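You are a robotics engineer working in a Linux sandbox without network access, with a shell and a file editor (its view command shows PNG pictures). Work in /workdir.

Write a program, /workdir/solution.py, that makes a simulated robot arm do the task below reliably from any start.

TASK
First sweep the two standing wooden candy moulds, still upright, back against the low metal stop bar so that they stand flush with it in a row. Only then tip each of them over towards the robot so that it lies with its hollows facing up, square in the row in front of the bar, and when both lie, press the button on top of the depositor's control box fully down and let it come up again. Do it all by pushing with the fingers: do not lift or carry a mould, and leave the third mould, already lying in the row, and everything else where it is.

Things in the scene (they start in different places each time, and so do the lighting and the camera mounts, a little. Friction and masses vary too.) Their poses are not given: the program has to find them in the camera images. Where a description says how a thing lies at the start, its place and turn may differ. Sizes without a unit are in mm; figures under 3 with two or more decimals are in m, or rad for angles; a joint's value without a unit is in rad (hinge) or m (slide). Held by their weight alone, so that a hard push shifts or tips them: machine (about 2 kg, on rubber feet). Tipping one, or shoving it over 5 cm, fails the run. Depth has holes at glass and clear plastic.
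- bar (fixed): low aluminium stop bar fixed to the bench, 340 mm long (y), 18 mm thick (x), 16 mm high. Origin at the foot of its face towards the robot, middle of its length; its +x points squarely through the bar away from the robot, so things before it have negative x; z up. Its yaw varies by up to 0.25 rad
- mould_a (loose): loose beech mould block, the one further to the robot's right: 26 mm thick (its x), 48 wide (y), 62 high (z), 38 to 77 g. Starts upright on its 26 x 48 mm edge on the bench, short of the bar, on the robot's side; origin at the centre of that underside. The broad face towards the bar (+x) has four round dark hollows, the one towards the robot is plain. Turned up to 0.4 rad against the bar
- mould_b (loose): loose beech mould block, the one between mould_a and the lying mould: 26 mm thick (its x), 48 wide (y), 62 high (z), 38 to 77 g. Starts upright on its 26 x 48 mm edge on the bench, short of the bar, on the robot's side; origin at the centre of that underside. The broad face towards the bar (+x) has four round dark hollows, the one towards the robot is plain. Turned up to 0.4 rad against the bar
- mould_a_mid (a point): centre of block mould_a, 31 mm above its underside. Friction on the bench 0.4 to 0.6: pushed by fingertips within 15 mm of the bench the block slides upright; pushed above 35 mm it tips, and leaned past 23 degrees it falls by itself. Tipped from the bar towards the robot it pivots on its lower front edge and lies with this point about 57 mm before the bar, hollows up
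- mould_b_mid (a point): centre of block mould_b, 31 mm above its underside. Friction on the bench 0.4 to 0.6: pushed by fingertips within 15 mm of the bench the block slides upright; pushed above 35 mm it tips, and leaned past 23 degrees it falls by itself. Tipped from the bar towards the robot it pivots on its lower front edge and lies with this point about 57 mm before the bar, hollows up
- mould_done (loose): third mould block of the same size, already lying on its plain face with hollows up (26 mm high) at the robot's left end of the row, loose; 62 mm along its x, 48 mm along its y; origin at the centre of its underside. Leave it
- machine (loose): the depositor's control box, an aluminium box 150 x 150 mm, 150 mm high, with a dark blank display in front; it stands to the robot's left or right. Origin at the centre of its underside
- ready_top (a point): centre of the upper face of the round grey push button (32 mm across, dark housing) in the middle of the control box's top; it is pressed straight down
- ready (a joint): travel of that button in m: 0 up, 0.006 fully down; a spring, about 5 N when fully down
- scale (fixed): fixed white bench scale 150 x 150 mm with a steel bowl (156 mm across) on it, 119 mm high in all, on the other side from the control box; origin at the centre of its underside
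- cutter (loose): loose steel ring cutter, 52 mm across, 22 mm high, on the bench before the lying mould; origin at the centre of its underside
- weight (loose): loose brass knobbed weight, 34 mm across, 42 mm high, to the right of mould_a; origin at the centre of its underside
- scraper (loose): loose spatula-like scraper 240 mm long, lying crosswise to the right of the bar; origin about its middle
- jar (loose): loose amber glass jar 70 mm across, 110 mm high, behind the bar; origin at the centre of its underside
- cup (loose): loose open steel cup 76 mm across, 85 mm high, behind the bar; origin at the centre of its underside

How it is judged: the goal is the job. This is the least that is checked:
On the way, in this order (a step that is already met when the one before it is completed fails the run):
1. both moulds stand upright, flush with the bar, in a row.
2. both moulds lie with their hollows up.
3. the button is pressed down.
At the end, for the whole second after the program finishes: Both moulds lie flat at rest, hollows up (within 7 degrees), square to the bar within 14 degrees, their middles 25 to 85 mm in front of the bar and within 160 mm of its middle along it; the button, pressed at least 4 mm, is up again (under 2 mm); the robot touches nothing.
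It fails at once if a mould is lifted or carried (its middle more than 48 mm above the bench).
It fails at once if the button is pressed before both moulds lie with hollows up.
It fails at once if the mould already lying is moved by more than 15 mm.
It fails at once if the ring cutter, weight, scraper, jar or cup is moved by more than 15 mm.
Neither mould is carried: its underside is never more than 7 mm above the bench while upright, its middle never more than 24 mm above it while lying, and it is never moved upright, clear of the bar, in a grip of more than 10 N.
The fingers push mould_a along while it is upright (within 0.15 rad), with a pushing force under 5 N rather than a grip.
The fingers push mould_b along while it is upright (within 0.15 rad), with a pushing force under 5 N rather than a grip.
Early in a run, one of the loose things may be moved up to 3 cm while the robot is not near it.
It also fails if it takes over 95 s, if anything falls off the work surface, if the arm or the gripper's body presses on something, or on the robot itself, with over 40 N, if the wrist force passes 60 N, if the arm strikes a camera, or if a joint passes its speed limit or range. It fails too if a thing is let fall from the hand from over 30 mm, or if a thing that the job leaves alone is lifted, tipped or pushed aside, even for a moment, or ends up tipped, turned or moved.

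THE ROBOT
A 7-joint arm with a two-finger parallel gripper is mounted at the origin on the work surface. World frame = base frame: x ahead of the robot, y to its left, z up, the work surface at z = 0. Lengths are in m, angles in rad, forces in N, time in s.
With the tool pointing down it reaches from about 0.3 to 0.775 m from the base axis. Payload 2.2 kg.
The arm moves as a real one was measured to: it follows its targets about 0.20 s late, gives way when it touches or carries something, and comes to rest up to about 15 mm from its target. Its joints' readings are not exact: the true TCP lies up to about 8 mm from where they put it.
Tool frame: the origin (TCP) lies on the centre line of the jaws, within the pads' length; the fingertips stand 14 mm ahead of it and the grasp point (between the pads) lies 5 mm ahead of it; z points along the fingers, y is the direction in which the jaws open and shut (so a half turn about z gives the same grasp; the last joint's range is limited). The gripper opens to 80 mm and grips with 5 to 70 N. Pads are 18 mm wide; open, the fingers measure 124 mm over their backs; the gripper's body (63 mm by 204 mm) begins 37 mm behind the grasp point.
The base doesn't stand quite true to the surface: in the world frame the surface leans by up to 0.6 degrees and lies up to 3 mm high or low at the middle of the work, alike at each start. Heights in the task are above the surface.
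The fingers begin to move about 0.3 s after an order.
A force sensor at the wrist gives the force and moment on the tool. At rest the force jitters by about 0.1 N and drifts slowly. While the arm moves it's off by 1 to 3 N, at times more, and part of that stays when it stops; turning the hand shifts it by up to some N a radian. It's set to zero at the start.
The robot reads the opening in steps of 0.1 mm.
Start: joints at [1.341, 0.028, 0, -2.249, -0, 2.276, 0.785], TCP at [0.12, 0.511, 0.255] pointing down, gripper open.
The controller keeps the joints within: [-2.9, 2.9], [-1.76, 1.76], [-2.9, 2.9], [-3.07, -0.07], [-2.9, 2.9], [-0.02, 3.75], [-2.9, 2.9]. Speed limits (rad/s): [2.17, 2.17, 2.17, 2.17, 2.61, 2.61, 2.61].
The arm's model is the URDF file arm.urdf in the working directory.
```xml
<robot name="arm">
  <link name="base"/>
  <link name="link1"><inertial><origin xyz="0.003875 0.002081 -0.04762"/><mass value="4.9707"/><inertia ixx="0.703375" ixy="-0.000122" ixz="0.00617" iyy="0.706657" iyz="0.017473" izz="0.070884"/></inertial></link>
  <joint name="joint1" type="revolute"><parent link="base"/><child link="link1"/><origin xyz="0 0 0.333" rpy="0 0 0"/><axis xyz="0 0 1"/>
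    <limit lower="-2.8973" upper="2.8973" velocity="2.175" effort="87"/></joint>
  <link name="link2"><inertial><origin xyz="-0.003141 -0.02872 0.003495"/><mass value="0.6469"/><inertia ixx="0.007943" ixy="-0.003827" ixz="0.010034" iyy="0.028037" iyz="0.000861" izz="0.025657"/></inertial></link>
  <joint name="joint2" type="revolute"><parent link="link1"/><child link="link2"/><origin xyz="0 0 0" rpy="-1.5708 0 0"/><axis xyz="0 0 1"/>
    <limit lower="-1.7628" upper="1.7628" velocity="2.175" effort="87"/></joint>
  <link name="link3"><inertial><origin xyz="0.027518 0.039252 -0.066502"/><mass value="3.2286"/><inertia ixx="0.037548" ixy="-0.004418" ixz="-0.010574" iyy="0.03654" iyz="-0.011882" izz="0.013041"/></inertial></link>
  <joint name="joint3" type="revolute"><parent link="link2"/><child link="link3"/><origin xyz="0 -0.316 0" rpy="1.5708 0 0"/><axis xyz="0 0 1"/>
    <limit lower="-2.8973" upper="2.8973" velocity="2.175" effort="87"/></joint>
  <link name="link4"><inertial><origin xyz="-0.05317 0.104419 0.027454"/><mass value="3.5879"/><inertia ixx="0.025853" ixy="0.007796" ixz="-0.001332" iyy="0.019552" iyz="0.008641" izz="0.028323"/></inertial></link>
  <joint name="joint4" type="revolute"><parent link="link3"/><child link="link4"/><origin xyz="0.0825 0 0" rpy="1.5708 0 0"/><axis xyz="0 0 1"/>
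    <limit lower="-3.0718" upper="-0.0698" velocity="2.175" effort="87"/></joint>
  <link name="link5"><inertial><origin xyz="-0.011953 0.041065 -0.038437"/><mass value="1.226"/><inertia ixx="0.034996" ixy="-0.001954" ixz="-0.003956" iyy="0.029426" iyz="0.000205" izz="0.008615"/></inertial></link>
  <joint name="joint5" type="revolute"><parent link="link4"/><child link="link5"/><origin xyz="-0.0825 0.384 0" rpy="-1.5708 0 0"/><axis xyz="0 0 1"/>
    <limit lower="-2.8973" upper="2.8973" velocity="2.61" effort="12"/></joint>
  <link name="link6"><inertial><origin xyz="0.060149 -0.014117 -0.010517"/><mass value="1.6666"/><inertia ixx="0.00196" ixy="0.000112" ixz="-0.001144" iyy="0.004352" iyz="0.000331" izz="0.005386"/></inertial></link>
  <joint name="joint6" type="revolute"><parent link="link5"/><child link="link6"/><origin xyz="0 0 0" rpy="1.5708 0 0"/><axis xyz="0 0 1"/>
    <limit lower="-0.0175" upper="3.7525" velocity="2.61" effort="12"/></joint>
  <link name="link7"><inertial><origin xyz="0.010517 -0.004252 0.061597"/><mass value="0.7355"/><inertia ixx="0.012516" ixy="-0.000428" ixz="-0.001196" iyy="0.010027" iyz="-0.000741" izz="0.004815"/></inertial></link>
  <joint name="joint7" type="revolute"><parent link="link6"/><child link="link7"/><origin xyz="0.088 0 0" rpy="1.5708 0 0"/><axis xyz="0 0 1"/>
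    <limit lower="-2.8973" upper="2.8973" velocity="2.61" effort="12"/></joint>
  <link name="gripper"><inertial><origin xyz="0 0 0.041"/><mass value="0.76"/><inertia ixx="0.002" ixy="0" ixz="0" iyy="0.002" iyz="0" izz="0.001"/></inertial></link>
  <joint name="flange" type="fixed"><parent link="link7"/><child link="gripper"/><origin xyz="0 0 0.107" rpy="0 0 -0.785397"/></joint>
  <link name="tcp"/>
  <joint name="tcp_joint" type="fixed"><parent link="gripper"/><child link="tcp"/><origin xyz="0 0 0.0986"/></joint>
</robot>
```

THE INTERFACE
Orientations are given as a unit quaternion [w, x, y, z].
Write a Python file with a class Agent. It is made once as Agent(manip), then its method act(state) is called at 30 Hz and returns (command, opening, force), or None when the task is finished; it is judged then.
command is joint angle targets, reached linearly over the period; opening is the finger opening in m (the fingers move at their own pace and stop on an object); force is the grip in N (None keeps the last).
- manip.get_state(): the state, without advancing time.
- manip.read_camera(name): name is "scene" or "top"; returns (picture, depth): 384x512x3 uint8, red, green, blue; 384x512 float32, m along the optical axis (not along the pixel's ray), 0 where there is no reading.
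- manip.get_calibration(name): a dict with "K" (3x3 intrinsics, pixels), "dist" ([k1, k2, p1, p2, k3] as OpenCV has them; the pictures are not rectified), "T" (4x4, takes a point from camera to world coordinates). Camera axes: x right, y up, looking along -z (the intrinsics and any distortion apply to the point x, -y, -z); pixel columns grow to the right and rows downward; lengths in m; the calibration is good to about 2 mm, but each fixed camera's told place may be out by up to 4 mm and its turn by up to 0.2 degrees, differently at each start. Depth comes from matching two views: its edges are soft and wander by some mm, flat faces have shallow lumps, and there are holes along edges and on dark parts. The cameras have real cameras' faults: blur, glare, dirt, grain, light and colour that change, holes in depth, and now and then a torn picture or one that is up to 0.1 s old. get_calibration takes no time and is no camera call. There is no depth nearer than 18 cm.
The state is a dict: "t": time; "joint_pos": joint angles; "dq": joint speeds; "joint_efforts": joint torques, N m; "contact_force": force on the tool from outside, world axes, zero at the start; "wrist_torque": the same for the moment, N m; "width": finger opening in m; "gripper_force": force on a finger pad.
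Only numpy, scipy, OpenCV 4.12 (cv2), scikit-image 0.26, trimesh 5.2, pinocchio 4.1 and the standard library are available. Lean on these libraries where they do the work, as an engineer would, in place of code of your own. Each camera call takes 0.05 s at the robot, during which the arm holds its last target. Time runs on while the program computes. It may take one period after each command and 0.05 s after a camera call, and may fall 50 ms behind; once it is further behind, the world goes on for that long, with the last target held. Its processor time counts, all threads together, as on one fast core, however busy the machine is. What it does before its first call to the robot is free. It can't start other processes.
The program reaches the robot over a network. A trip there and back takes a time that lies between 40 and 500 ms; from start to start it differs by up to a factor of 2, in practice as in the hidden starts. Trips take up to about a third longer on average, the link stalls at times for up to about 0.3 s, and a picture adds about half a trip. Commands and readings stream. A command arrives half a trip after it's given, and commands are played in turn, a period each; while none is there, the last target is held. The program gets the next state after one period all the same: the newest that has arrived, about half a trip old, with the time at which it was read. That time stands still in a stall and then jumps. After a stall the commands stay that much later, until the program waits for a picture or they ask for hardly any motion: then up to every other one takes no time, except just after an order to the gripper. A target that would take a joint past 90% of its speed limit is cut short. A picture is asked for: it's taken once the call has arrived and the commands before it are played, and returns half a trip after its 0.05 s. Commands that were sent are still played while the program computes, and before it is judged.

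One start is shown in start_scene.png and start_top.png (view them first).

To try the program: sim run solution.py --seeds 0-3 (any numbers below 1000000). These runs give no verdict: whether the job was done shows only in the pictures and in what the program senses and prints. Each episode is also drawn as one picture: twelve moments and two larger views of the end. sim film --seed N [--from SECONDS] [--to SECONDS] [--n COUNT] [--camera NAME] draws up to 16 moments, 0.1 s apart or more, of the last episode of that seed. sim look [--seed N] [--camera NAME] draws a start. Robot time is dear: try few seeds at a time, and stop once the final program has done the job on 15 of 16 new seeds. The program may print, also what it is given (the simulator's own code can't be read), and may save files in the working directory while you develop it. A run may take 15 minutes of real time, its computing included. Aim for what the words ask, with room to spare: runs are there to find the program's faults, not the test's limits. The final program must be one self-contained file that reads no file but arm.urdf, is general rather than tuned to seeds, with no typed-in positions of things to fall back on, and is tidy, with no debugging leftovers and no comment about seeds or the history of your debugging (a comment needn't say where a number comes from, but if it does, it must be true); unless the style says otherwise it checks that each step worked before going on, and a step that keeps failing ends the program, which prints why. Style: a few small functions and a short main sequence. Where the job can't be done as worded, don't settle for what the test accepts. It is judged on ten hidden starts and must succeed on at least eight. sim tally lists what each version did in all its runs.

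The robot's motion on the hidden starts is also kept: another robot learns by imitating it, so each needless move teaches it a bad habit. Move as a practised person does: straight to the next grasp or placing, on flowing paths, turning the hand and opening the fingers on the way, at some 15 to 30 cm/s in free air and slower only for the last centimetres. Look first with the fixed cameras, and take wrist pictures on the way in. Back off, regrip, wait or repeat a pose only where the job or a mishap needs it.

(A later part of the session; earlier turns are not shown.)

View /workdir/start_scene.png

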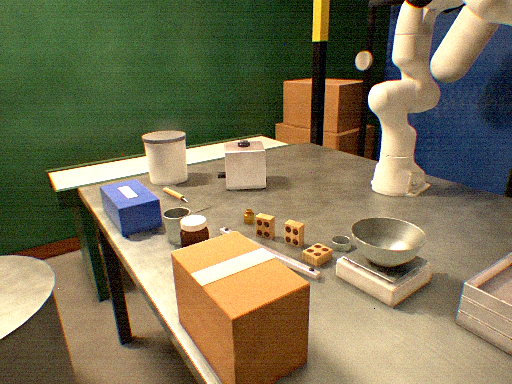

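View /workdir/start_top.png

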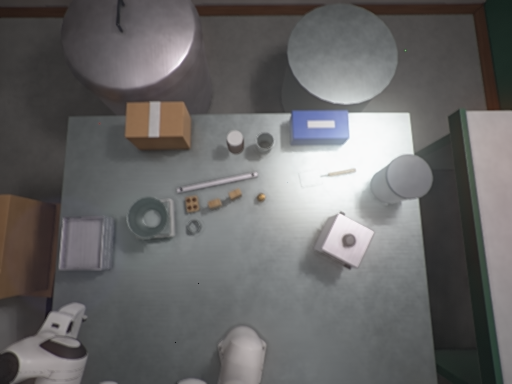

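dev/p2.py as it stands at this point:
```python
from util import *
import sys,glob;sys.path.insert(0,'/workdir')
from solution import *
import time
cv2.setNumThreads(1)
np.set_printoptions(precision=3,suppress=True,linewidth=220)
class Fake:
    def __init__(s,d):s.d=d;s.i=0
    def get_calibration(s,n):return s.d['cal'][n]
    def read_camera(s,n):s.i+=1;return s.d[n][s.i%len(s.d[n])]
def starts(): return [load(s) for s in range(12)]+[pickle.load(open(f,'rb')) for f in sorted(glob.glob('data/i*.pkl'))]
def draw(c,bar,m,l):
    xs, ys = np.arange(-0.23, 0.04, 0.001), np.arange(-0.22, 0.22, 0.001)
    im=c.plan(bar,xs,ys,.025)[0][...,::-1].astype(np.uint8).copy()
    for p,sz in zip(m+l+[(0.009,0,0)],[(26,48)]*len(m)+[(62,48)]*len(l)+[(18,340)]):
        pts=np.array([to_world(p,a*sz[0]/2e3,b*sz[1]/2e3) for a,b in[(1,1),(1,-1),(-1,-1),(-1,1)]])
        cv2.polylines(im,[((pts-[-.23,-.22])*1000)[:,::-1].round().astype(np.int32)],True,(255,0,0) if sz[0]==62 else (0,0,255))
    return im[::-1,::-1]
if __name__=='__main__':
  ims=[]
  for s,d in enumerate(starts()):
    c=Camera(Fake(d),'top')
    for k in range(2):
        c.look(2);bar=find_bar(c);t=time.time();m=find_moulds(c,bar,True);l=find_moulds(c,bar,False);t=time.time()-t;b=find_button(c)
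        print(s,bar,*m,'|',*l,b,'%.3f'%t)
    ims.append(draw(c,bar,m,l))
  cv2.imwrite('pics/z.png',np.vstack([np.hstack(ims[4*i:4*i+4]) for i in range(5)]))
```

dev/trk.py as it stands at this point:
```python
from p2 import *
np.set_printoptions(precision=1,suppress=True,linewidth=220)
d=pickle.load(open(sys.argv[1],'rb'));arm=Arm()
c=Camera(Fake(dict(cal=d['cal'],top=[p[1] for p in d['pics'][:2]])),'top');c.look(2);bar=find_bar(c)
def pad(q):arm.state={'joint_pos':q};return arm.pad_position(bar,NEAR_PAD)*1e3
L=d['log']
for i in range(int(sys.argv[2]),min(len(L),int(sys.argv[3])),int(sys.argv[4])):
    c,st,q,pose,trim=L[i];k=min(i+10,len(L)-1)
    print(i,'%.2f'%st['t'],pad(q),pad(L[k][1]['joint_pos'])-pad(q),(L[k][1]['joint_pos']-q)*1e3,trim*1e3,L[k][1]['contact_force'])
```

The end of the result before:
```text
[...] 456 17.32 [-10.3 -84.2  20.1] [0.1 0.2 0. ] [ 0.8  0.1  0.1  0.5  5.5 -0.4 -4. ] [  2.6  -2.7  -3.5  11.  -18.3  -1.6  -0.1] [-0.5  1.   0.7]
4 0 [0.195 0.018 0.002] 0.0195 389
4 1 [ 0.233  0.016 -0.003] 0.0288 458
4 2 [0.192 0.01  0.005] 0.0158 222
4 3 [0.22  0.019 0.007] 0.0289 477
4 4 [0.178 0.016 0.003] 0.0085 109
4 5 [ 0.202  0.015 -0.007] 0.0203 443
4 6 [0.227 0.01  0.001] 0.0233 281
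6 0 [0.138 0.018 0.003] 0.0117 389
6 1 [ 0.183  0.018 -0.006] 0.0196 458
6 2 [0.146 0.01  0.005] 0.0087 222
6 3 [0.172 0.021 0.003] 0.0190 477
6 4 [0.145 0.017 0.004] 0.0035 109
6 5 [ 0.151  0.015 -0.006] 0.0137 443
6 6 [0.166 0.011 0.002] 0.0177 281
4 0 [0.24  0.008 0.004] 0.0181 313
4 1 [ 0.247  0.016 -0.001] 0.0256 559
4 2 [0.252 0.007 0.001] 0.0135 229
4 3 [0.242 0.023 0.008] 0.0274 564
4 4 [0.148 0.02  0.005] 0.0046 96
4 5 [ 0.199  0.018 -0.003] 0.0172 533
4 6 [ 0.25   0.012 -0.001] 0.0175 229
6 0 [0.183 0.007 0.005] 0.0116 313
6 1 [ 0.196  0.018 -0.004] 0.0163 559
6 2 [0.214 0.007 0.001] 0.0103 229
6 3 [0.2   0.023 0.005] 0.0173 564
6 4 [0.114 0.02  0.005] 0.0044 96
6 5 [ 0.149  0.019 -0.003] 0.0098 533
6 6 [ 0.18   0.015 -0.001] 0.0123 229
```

```bash
cd /workdir; cat > dev/dyn.py <<'E'
from p2 import *
arm=Arm();M,D=arm.model,arm.data
from scipy.signal import savgol_filter
for f in sorted(glob.glob('data/r*.pkl'))[:2]:
  L=pickle.load(open(f,'rb'))['log']
  C=np.array([l[0] for l in L]);g=lambda k:np.array([l[1][k] for l in L]);Q,V,F,t,E=map(g,('joint_pos','dq','contact_force','t','joint_efforts'))
  G=np.array([pin.computeGeneralizedGravity(M,D,q).copy() for q in Q])
  cut=np.r_[0,np.where(np.diff(t)>.3)[0]+1,len(t)];print(cut)
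  for a,b in zip(cut,cut[1:]):
    if b-a<150:continue
    off=np.median(t[a:b]-np.arange(a,b)/30);res=[]
    s=np.arange(a+12,b);s=s[np.linalg.norm(F[s],axis=1)<3]
    for dl in np.arange(.05,.4,.02):
      Cd=np.array([np.interp(t[s],np.arange(len(t))/30+off+dl,C[:,j]) for j in range(7)]).T
      out=[]
      for j in range(7):
        X=np.c_[Cd[:,j]-Q[s,j],V[s,j],np.tanh(V[s,j]/.01),np.ones(len(s))];y=(E-G)[s,j];c=np.linalg.lstsq(X,y,rcond=None)[0];out.append(np.r_[c,np.std(X@c-y),np.std(y)])
      res.append((sum(o[4] for o in out),dl,np.array(out)))
    r=min(res,key=lambda r:r[0]);print(a,b,r[1]);print(r[2])
E
python dev/dyn.py; cat > dev/ov.py <<'E'
from p2 import *
arm=Arm();T=[]
for f in sys.argv[1:]:
    d=pickle.load(open(f,'rb'));last=None
    for n,(im,D),st,i in d['pics'][2:]:
        if (n,i)==last or st['width']<.07:continue
        last=(n,i);P=arm.placement(st['joint_pos']);cal=d['cal'][n]
        u,v=proj(cal,P.act(np.array([0,0.03 if n=='top' else 0,-.03]))).astype(int);S=5;w=36
        o=cv2.resize(im[v-w:v+w,u-w:u+w,::-1],None,fx=S,fy=S,interpolation=cv2.INTER_CUBIC)
        for poly in [[(x,y,z) for x,z in((-.009,.014),(.009,.014),(.009,-.004),(-.009,-.004))] for y in(-.04,.04)]+[[(x,y,z) for x,y in((-.02,.1),(.02,.1),(.02,-.1),(-.02,-.1))] for z in(-.032,-.095)]:
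            p=(proj(cal,np.array([P.act(np.array(x)) for x in poly]))-[u-w,v-w]+.5)*S-.5
            cv2.polylines(o,[p.round().astype(np.int32)],True,(0,0,255))
        T.append(o)
while len(T)%6:T.append(T[0]*0)
cv2.imwrite('pics/z.png',np.vstack([np.hstack(T[k:k+6]) for k in range(0,len(T),6)]))
E
python dev/ov.py data/r*.pkl
```

View /workdir/pics/z.png

```bash
cd /workdir; sim film --seed 1 --from 12.6 --to 15.6 --n 16
```

```text
[  0   1  77 293 425 615 680]
77 293 0.19
[[ 20.185  -1.127   0.354   0.199   0.409   0.882]
 [ 89.599 -15.308  -0.762  -0.089   0.585   1.526]
 [ 49.313  -8.39    0.255   0.071   0.403   0.72 ]
 [  6.814  -1.411   0.686   0.725   0.672   0.89 ]
 [ 41.844  -6.519   0.141  -0.156   0.156   0.63 ]
 [ -1.137   0.275   0.6     0.05    0.164   0.526]
 [ 14.613  -2.406   0.256  -0.117   0.104   0.262]]
425 615 0.21000000000000002
[[ 70.595 -11.048  -0.444   0.244   0.486   1.174]
 [ 39.97   -7.54    0.188  -0.831   0.836   1.709]
 [-13.193   0.831   1.297   0.148   0.507   0.918]
 [ 23.356  -4.568   0.092   0.756   0.697   1.119]
 [ 41.85    2.378  -0.1    -0.047   0.156   0.462]
 [  0.782  -0.114   0.583  -0.02    0.198   0.553]
 [  5.394  -0.955   0.322   0.036   0.103   0.384]]
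[  0   1  76 289 501 698 747]
76 289 0.21000000000000002
[[ 59.542 -10.008   0.15    0.195   0.444   0.74 ]
 [ 85.624 -14.413  -1.091  -0.25    0.614   1.66 ]
 [ 16.919   1.73    0.775   0.32    0.382   0.713]
 [  4.8    -2.097   0.825   0.899   0.657   0.833]
 [ 37.8    -3.765   0.119  -0.27    0.071   0.2  ]
 [ -1.318   0.294   0.621   0.092   0.141   0.539]
 [  9.12   -1.573   0.059  -0.167   0.054   0.07 ]]
289 501 0.21000000000000002
[[ 81.254 -11.972  -0.802   0.105   0.293   0.819]
 [ 39.828  -8.297   0.211  -0.696   0.358   0.922]
 [  2.312   0.637   0.584   0.105   0.484   0.628]
 [ 16.346  -2.247   0.189   0.963   0.248   0.701]
 [ 40.922  -4.089   0.112   0.009   0.125   0.524]
 [  6.103  -0.808   0.478   0.128   0.13    0.483]
 [ 13.355  -2.079   0.2     0.013   0.125   0.264]]
501 698 0.19
[[ 83.272 -14.993   0.323   0.107   0.624   1.283]
 [ 40.     -9.307   0.716  -0.934   1.004   1.874]
 [  5.018  -9.305   1.768   0.121   0.623   1.033]
 [ 12.024  -3.299   0.642   0.872   0.74    1.105]
 [ 40.17   -5.637   0.022  -0.054   0.136   0.62 ]
 [  1.361  -0.063   0.543   0.037   0.2     0.587]
 [  5.658  -1.153   0.319  -0.007   0.108   0.353]]
```

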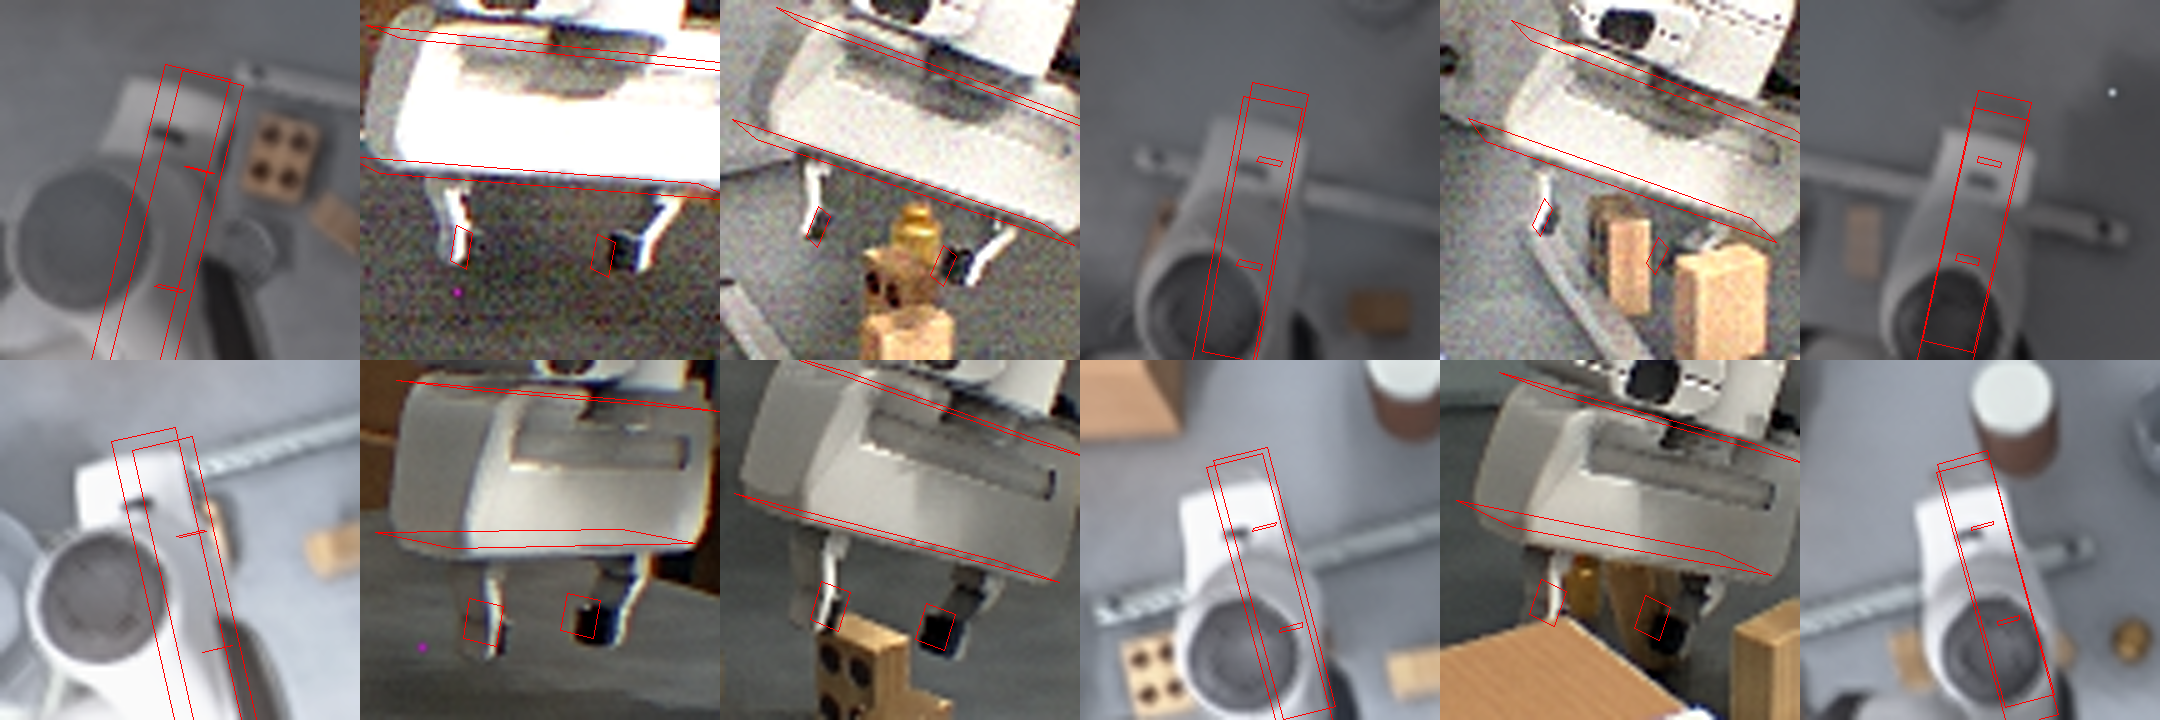

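```text
picture: /workdir/pics/part_0_1.png
```

View /workdir/pics/part_0_1.png

```bash
cd /workdir; sim film --seed 0 --from 5 --to 8 --n 9 --camera side;  sim film --seed 0 --from 5 --to 8 --n 9; python dev/trk.py data/r14438602494.pkl 100 400 7 | cut -c1-60,150-
```

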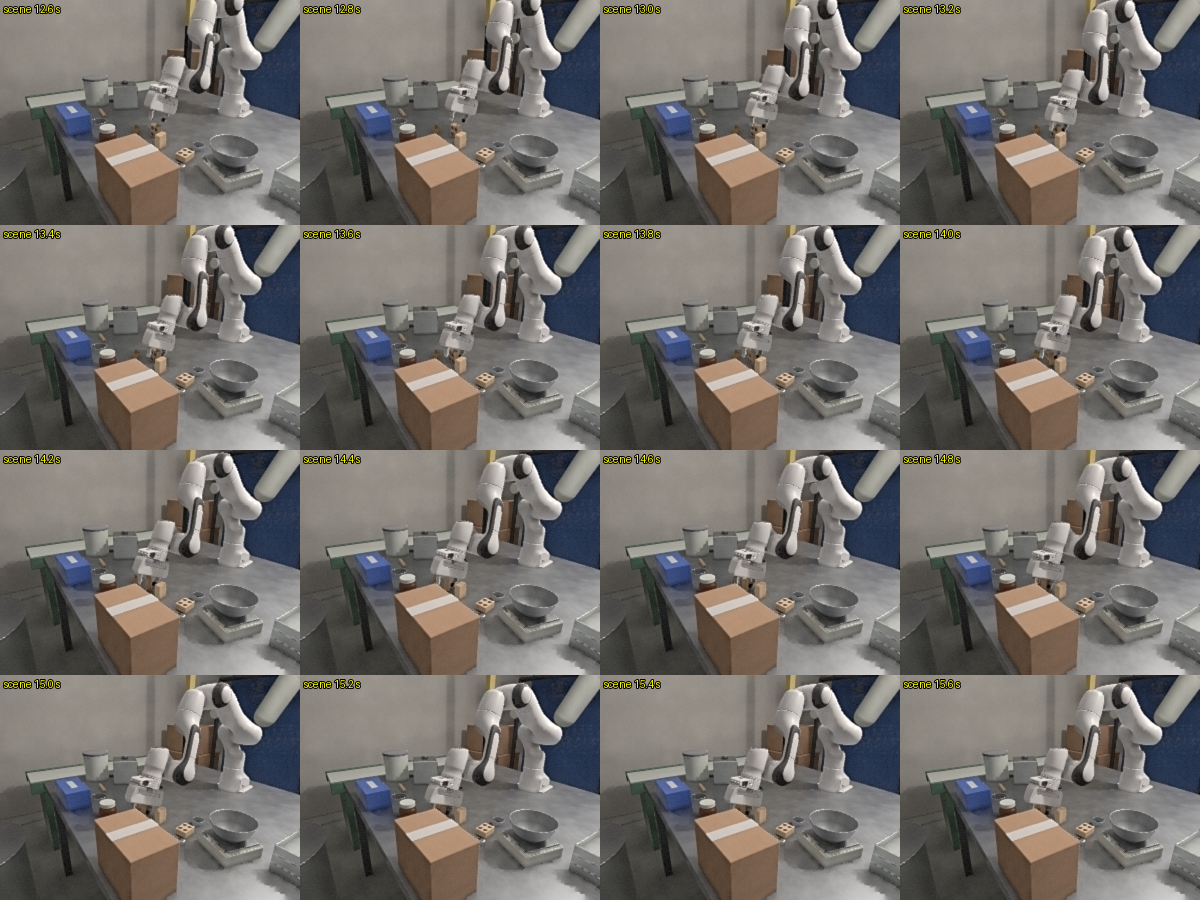

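```text
picture: /workdir/pics/part_1_0.png
100 4.74 [-134.3   57.7   82.5] [-16.8  -4.9 -26.5] [ 10.5    -1.1]
107 4.97 [-132.3   54.8   48.3] [-2.  12.6 -8.7] [13.7 32.3 
114 5.21 [-128.7   54.4   23.9] [ 9.2 11.3  1.5] [ 8.4 12.7 
121 5.44 [-116.1   53.5   20.5] [10.8  8.9  4.8] [  3.7   2.0.6]
128 5.68 [-102.1   52.6   20.4] [7.9 7.1 4.7] [  1.9  -1.8  
135 5.91 [-88.1  51.7  20.4] [6.4 4.4 3.7] [ -1.8  -1.6   3.
142 6.14 [-74.1  50.8  20.4] [5.4 2.2 2.5] [ -4.3   0.2   3.
149 6.38 [-60.1  49.9  20.3] [4.7 0.8 1.3] [-5.4  2.5  3.  1
156 6.61 [-46.2  49.   20.3] [3.9 0.2 0.5] [-5.5  3.8  2.8 1
163 6.84 [-36.9  48.4  20.3] [-0.4 -0.4 -1. ] [-1.9  1.7  1.
170 7.08 [-34.1  48.4  20.3] [-2.3 -0.2 -1.8] [ 0.2  1.4  0.
177 7.32 [-31.7  48.4  20.3] [-2.2 -0.4 -1.7] [ 0.7  1.1  0.
184 7.54 [-29.4  48.4  20.3] [-1.6 -0.4 -1.2] [ 0.5  0.5 -0.
191 7.78 [-27.1  48.4  20.3] [-1.3 -0.3 -0.7] [ 0.7 -0.2 -0.
198 8.01 [-24.7  48.4  20.3] [-1.1 -0.2 -0.4] [ 0.9 -0.7 -0.
205 8.25 [-22.4  48.4  20.3] [-1.1 -0.2 -0.2] [ 0.9 -1.  -0.
212 8.47 [-20.1  48.4  20.3] [-1.  -0.2 -0.1] [ 1.1 -1.3 -0.
219 8.71 [-17.7  48.4  20.3] [-0.9 -0.2 -0. ] [ 0.9 -1.3 -0.
226 8.95 [-15.4  48.4  20.3] [-0.9 -0.2 -0. ] [ 1.  -1.4 -0.
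233 9.18 [-13.   48.3  20.3] [-1.6 -0.2 -0. ] [ 1.8 -2.4 -1.
240 9.41 [-10.7  48.3  20.2] [-1.3 -0.2 -0. ] [ 1.4 -1.9 -0.
247 9.65 [-8.4 48.3 20.2] [-1.7 -0.1 -0.1] [ 1.9 -2.4 -1.  -
254 9.88 [-6.5 48.3 20.2] [-1.9 -0.2 -0.2] [ 1.8 -2.4 -1.  -
261 10.11 [-6.2 48.3 20.2] [-2.2 -0.1 -0.5] [ 1.8 -2.2 -0.6 
268 10.34 [-11.7  48.3  20.7] [-6.4  2.1 -0.2] [  5.8  -7.9 
275 10.57 [-36.8  48.4  28.9] [-4.1  1.7  9.2] [  7.8 -29.7 
282 10.81 [-53.1  48.6  70.9] [ 2.1  6.3 18.1] [  8.8 -43.1 4]
289 11.04 [-56.4  48.7  88.4] [-9.   0.4  3.1] [  5.5 -24.7 
296 11.67 [-58.2  45.1  88.5] [-7.4 -8.2  1.3] [-11.3 -21.  
303 11.91 [-77.7   6.9  88.3] [-11.8 -28.2  -7.3] [-58.9  -8
310 12.14 [-102.4  -41.5   82.7] [-12.3 -25.2 -13.3] [-47.2 ]
317 12.37 [-107.5  -51.7   55.6] [ -4.   -7.4 -11.2] [-23.9 ]
324 12.60 [-105.6  -51.7   27.2] [ 8.9 -0.2 -3.9] [-21.1  24
331 12.82 [-94.7 -51.8  20.1] [14.7  2.3  2.1] [-15.1  12.7 
338 13.07 [-80.7 -51.8  20.1] [12.6  3.5  3.4] [ -8.    6.1 
345 13.30 [-66.7 -51.8  20.1] [10.6  5.3  3.2] [ -1.    4.8 
352 13.53 [-52.7 -51.8  20. ] [9.7 6.5 2.1] [  4.4   7.6   4
359 13.77 [-40.  -51.8  20. ] [6.4 4.6 0.9] [  4.4   6.8   2
366 14.00 [-35.  -51.8  20. ] [ 2.7  2.5 -1.1] [ 2.6  6.8  1
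373 14.24 [-32.6 -51.8  20. ] [ 1.9  1.3 -1.4] [ 1.1  6.3  1
380 14.47 [-30.3 -51.8  20. ] [ 0.7 -0.4 -1.3] [-1.1  4.1  0
387 14.71 [-28.  -51.8  20. ] [-0.1 -1.8 -1.3] [-3.1  2.5  0
394 14.93 [-25.6 -51.8  20. ] [ 0.5 -2.2 -1.2] [-3.3  3.2 -0
refused: cameras: scene, top
```

```bash
cd /workdir; cat > dev/dyn.py <<'E'
from p2 import *
arm=Arm();M,D=arm.model,arm.data
for f in sorted(glob.glob('data/r*.pkl'))[:2]:
  L=pickle.load(open(f,'rb'))['log']
  C=np.array([l[0] for l in L]);g=lambda k:np.array([l[1][k] for l in L]);Q,V,F,t,E=map(g,('joint_pos','dq','contact_force','t','joint_efforts'))
  G=np.array([pin.computeGeneralizedGravity(M,D,q).copy() for q in Q])
  Js=np.array([pin.computeFrameJacobian(M,D,q,arm.tcp,pin.LOCAL_WORLD_ALIGNED).copy() for q in Q])
  cut=np.r_[0,np.where(np.diff(t)>.3)[0]+1,len(t)]
  for a,b in zip(cut,cut[1:]):
    if b-a<60:continue
    off=np.median(t[a:b]-np.arange(a,b)/30);res=[]
    s=np.arange(a+12,b);s=s[np.linalg.norm(F[s],axis=1)<3]
    for dl in np.arange(.05,.4,.01):
      Cd=np.array([np.interp(t[s],np.arange(len(t))/30+off+dl,C[:,j]) for j in range(7)]).T
      X=[]
      for k,i in enumerate(s):
        e=Cd[k]-Q[i];v=V[i];J=Js[i];A=J[:3].T@J[:3];B=J[3:].T@J[3:]
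        X.append(np.c_[np.diag(e),A@e,B@e,-np.diag(v),-A@v,-B@v,np.eye(7)])
      X=np.vstack(X);y=(E-G)[s].ravel();c=np.linalg.lstsq(X,y,rcond=None)[0];r=(X@c-y).reshape(-1,7).std(0)
      res.append((r.sum(),dl,c,r))
    r=min(res,key=lambda r:r[0]);print(a,b,r[1]);print(' ',r[2][:9],'\n ',r[2][9:18],'\n ',r[2][18:],'res',r[3])
E
python dev/dyn.py
```

```text
1 77 0.21000000000000002
  [ 46.816  39.33   50.573  22.11   90.02   50.205  13.891 388.689  26.707] 
  [ 6.62   8.228  6.556  5.93  10.058  5.648  2.034 30.863  3.714] 
  [-0.096  0.472 -0.034 -0.42   1.113 -0.619  0.129] res [0.048 0.074 0.046 0.059 0.089 0.081 0.046]
77 293 0.21000000000000002
  [ 38.753  39.367  56.672  22.954  41.039  29.259  19.082 369.276   9.406] 
  [ 4.827  8.62   7.576  6.089  5.019  2.913  2.372 29.277  1.885] 
  [ 0.004  0.119 -0.005  0.037 -0.044 -0.136 -0.055] res [0.095 0.111 0.078 0.138 0.058 0.146 0.055]
293 425 0.21000000000000002
  [ 47.994  37.481  47.36   27.371  35.685  20.945  10.488 339.492  14.447] 
  [ 6.543  7.837  5.684  6.763  2.666  0.986  1.387 26.127  2.663] 
  [ 0.059  0.109  0.068  0.004 -0.031 -0.238 -0.051] res [0.071 0.071 0.069 0.103 0.042 0.154 0.047]
425 615 0.26000000000000006
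  [ 42.74   39.247  50.717  17.969  38.385  34.033  12.206 340.779  10.88 ] 
  [ 6.252  8.141  6.527  4.635  6.435  3.89   1.504 30.243  1.781] 
  [-0.023  0.099  0.004  0.162 -0.063  0.074  0.001] res [0.091 0.078 0.064 0.156 0.063 0.207 0.045]
615 680 0.21000000000000002
  [16.465 88.276 73.892 65.296 38.122  6.96  13.365 40.378 11.133] 
  [ 59.319   3.039  16.257   3.792 -24.339  -1.697 -11.282  -1.897   1.15 ] 
  [-0.011  0.765  0.017 -0.478  0.012  0.041  0.008] res [0.13  0.202 0.127 0.094 0.015 0.133 0.018]
1 76 0.26000000000000006
  [ 22.076  32.126 100.315  36.197  16.37   13.195  -7.429 226.355  33.957] 
  [ 4.447  6.37  19.298  7.557 -4.128 -1.008 -1.501 11.519  7.584] 
  [ 0.239 -0.002  0.111 -0.196 -0.071 -0.363 -0.111] res [0.588 0.204 0.287 0.246 0.156 0.125 0.296]
76 289 0.24000000000000005
  [ 44.321  35.993  47.64   20.491  40.589  31.765  16.956 353.898  -0.919] 
  [ 6.184  8.155  5.578  5.683  2.109  3.349  2.205 29.605  0.551] 
  [ 0.064  0.162  0.09   0.074 -0.283 -0.122 -0.009] res [0.061 0.075 0.059 0.077 0.061 0.122 0.053]
289 501 0.25000000000000006
  [ 42.219  34.417  42.258  16.578  37.512  24.527  11.801 317.145  10.28 ] 
  [ 5.554  6.883  4.751  4.35   3.197  1.565  1.271 25.862  1.836] 
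  [ 0.102  0.045  0.071  0.299 -0.026 -0.172 -0.016] res [0.195 0.144 0.12  0.153 0.049 0.112 0.059]
501 698 0.24000000000000005
  [ 57.739  40.408  53.911  13.702  42.087  34.574  10.802 345.321   8.183] 
  [ 8.455  8.29   9.562  3.807  7.976  3.81   1.197 31.514  1.196] 
  [-0.045  0.034  0.     0.135 -0.079  0.101 -0.003] res [0.21  0.112 0.154 0.163 0.078 0.246 0.065]
```

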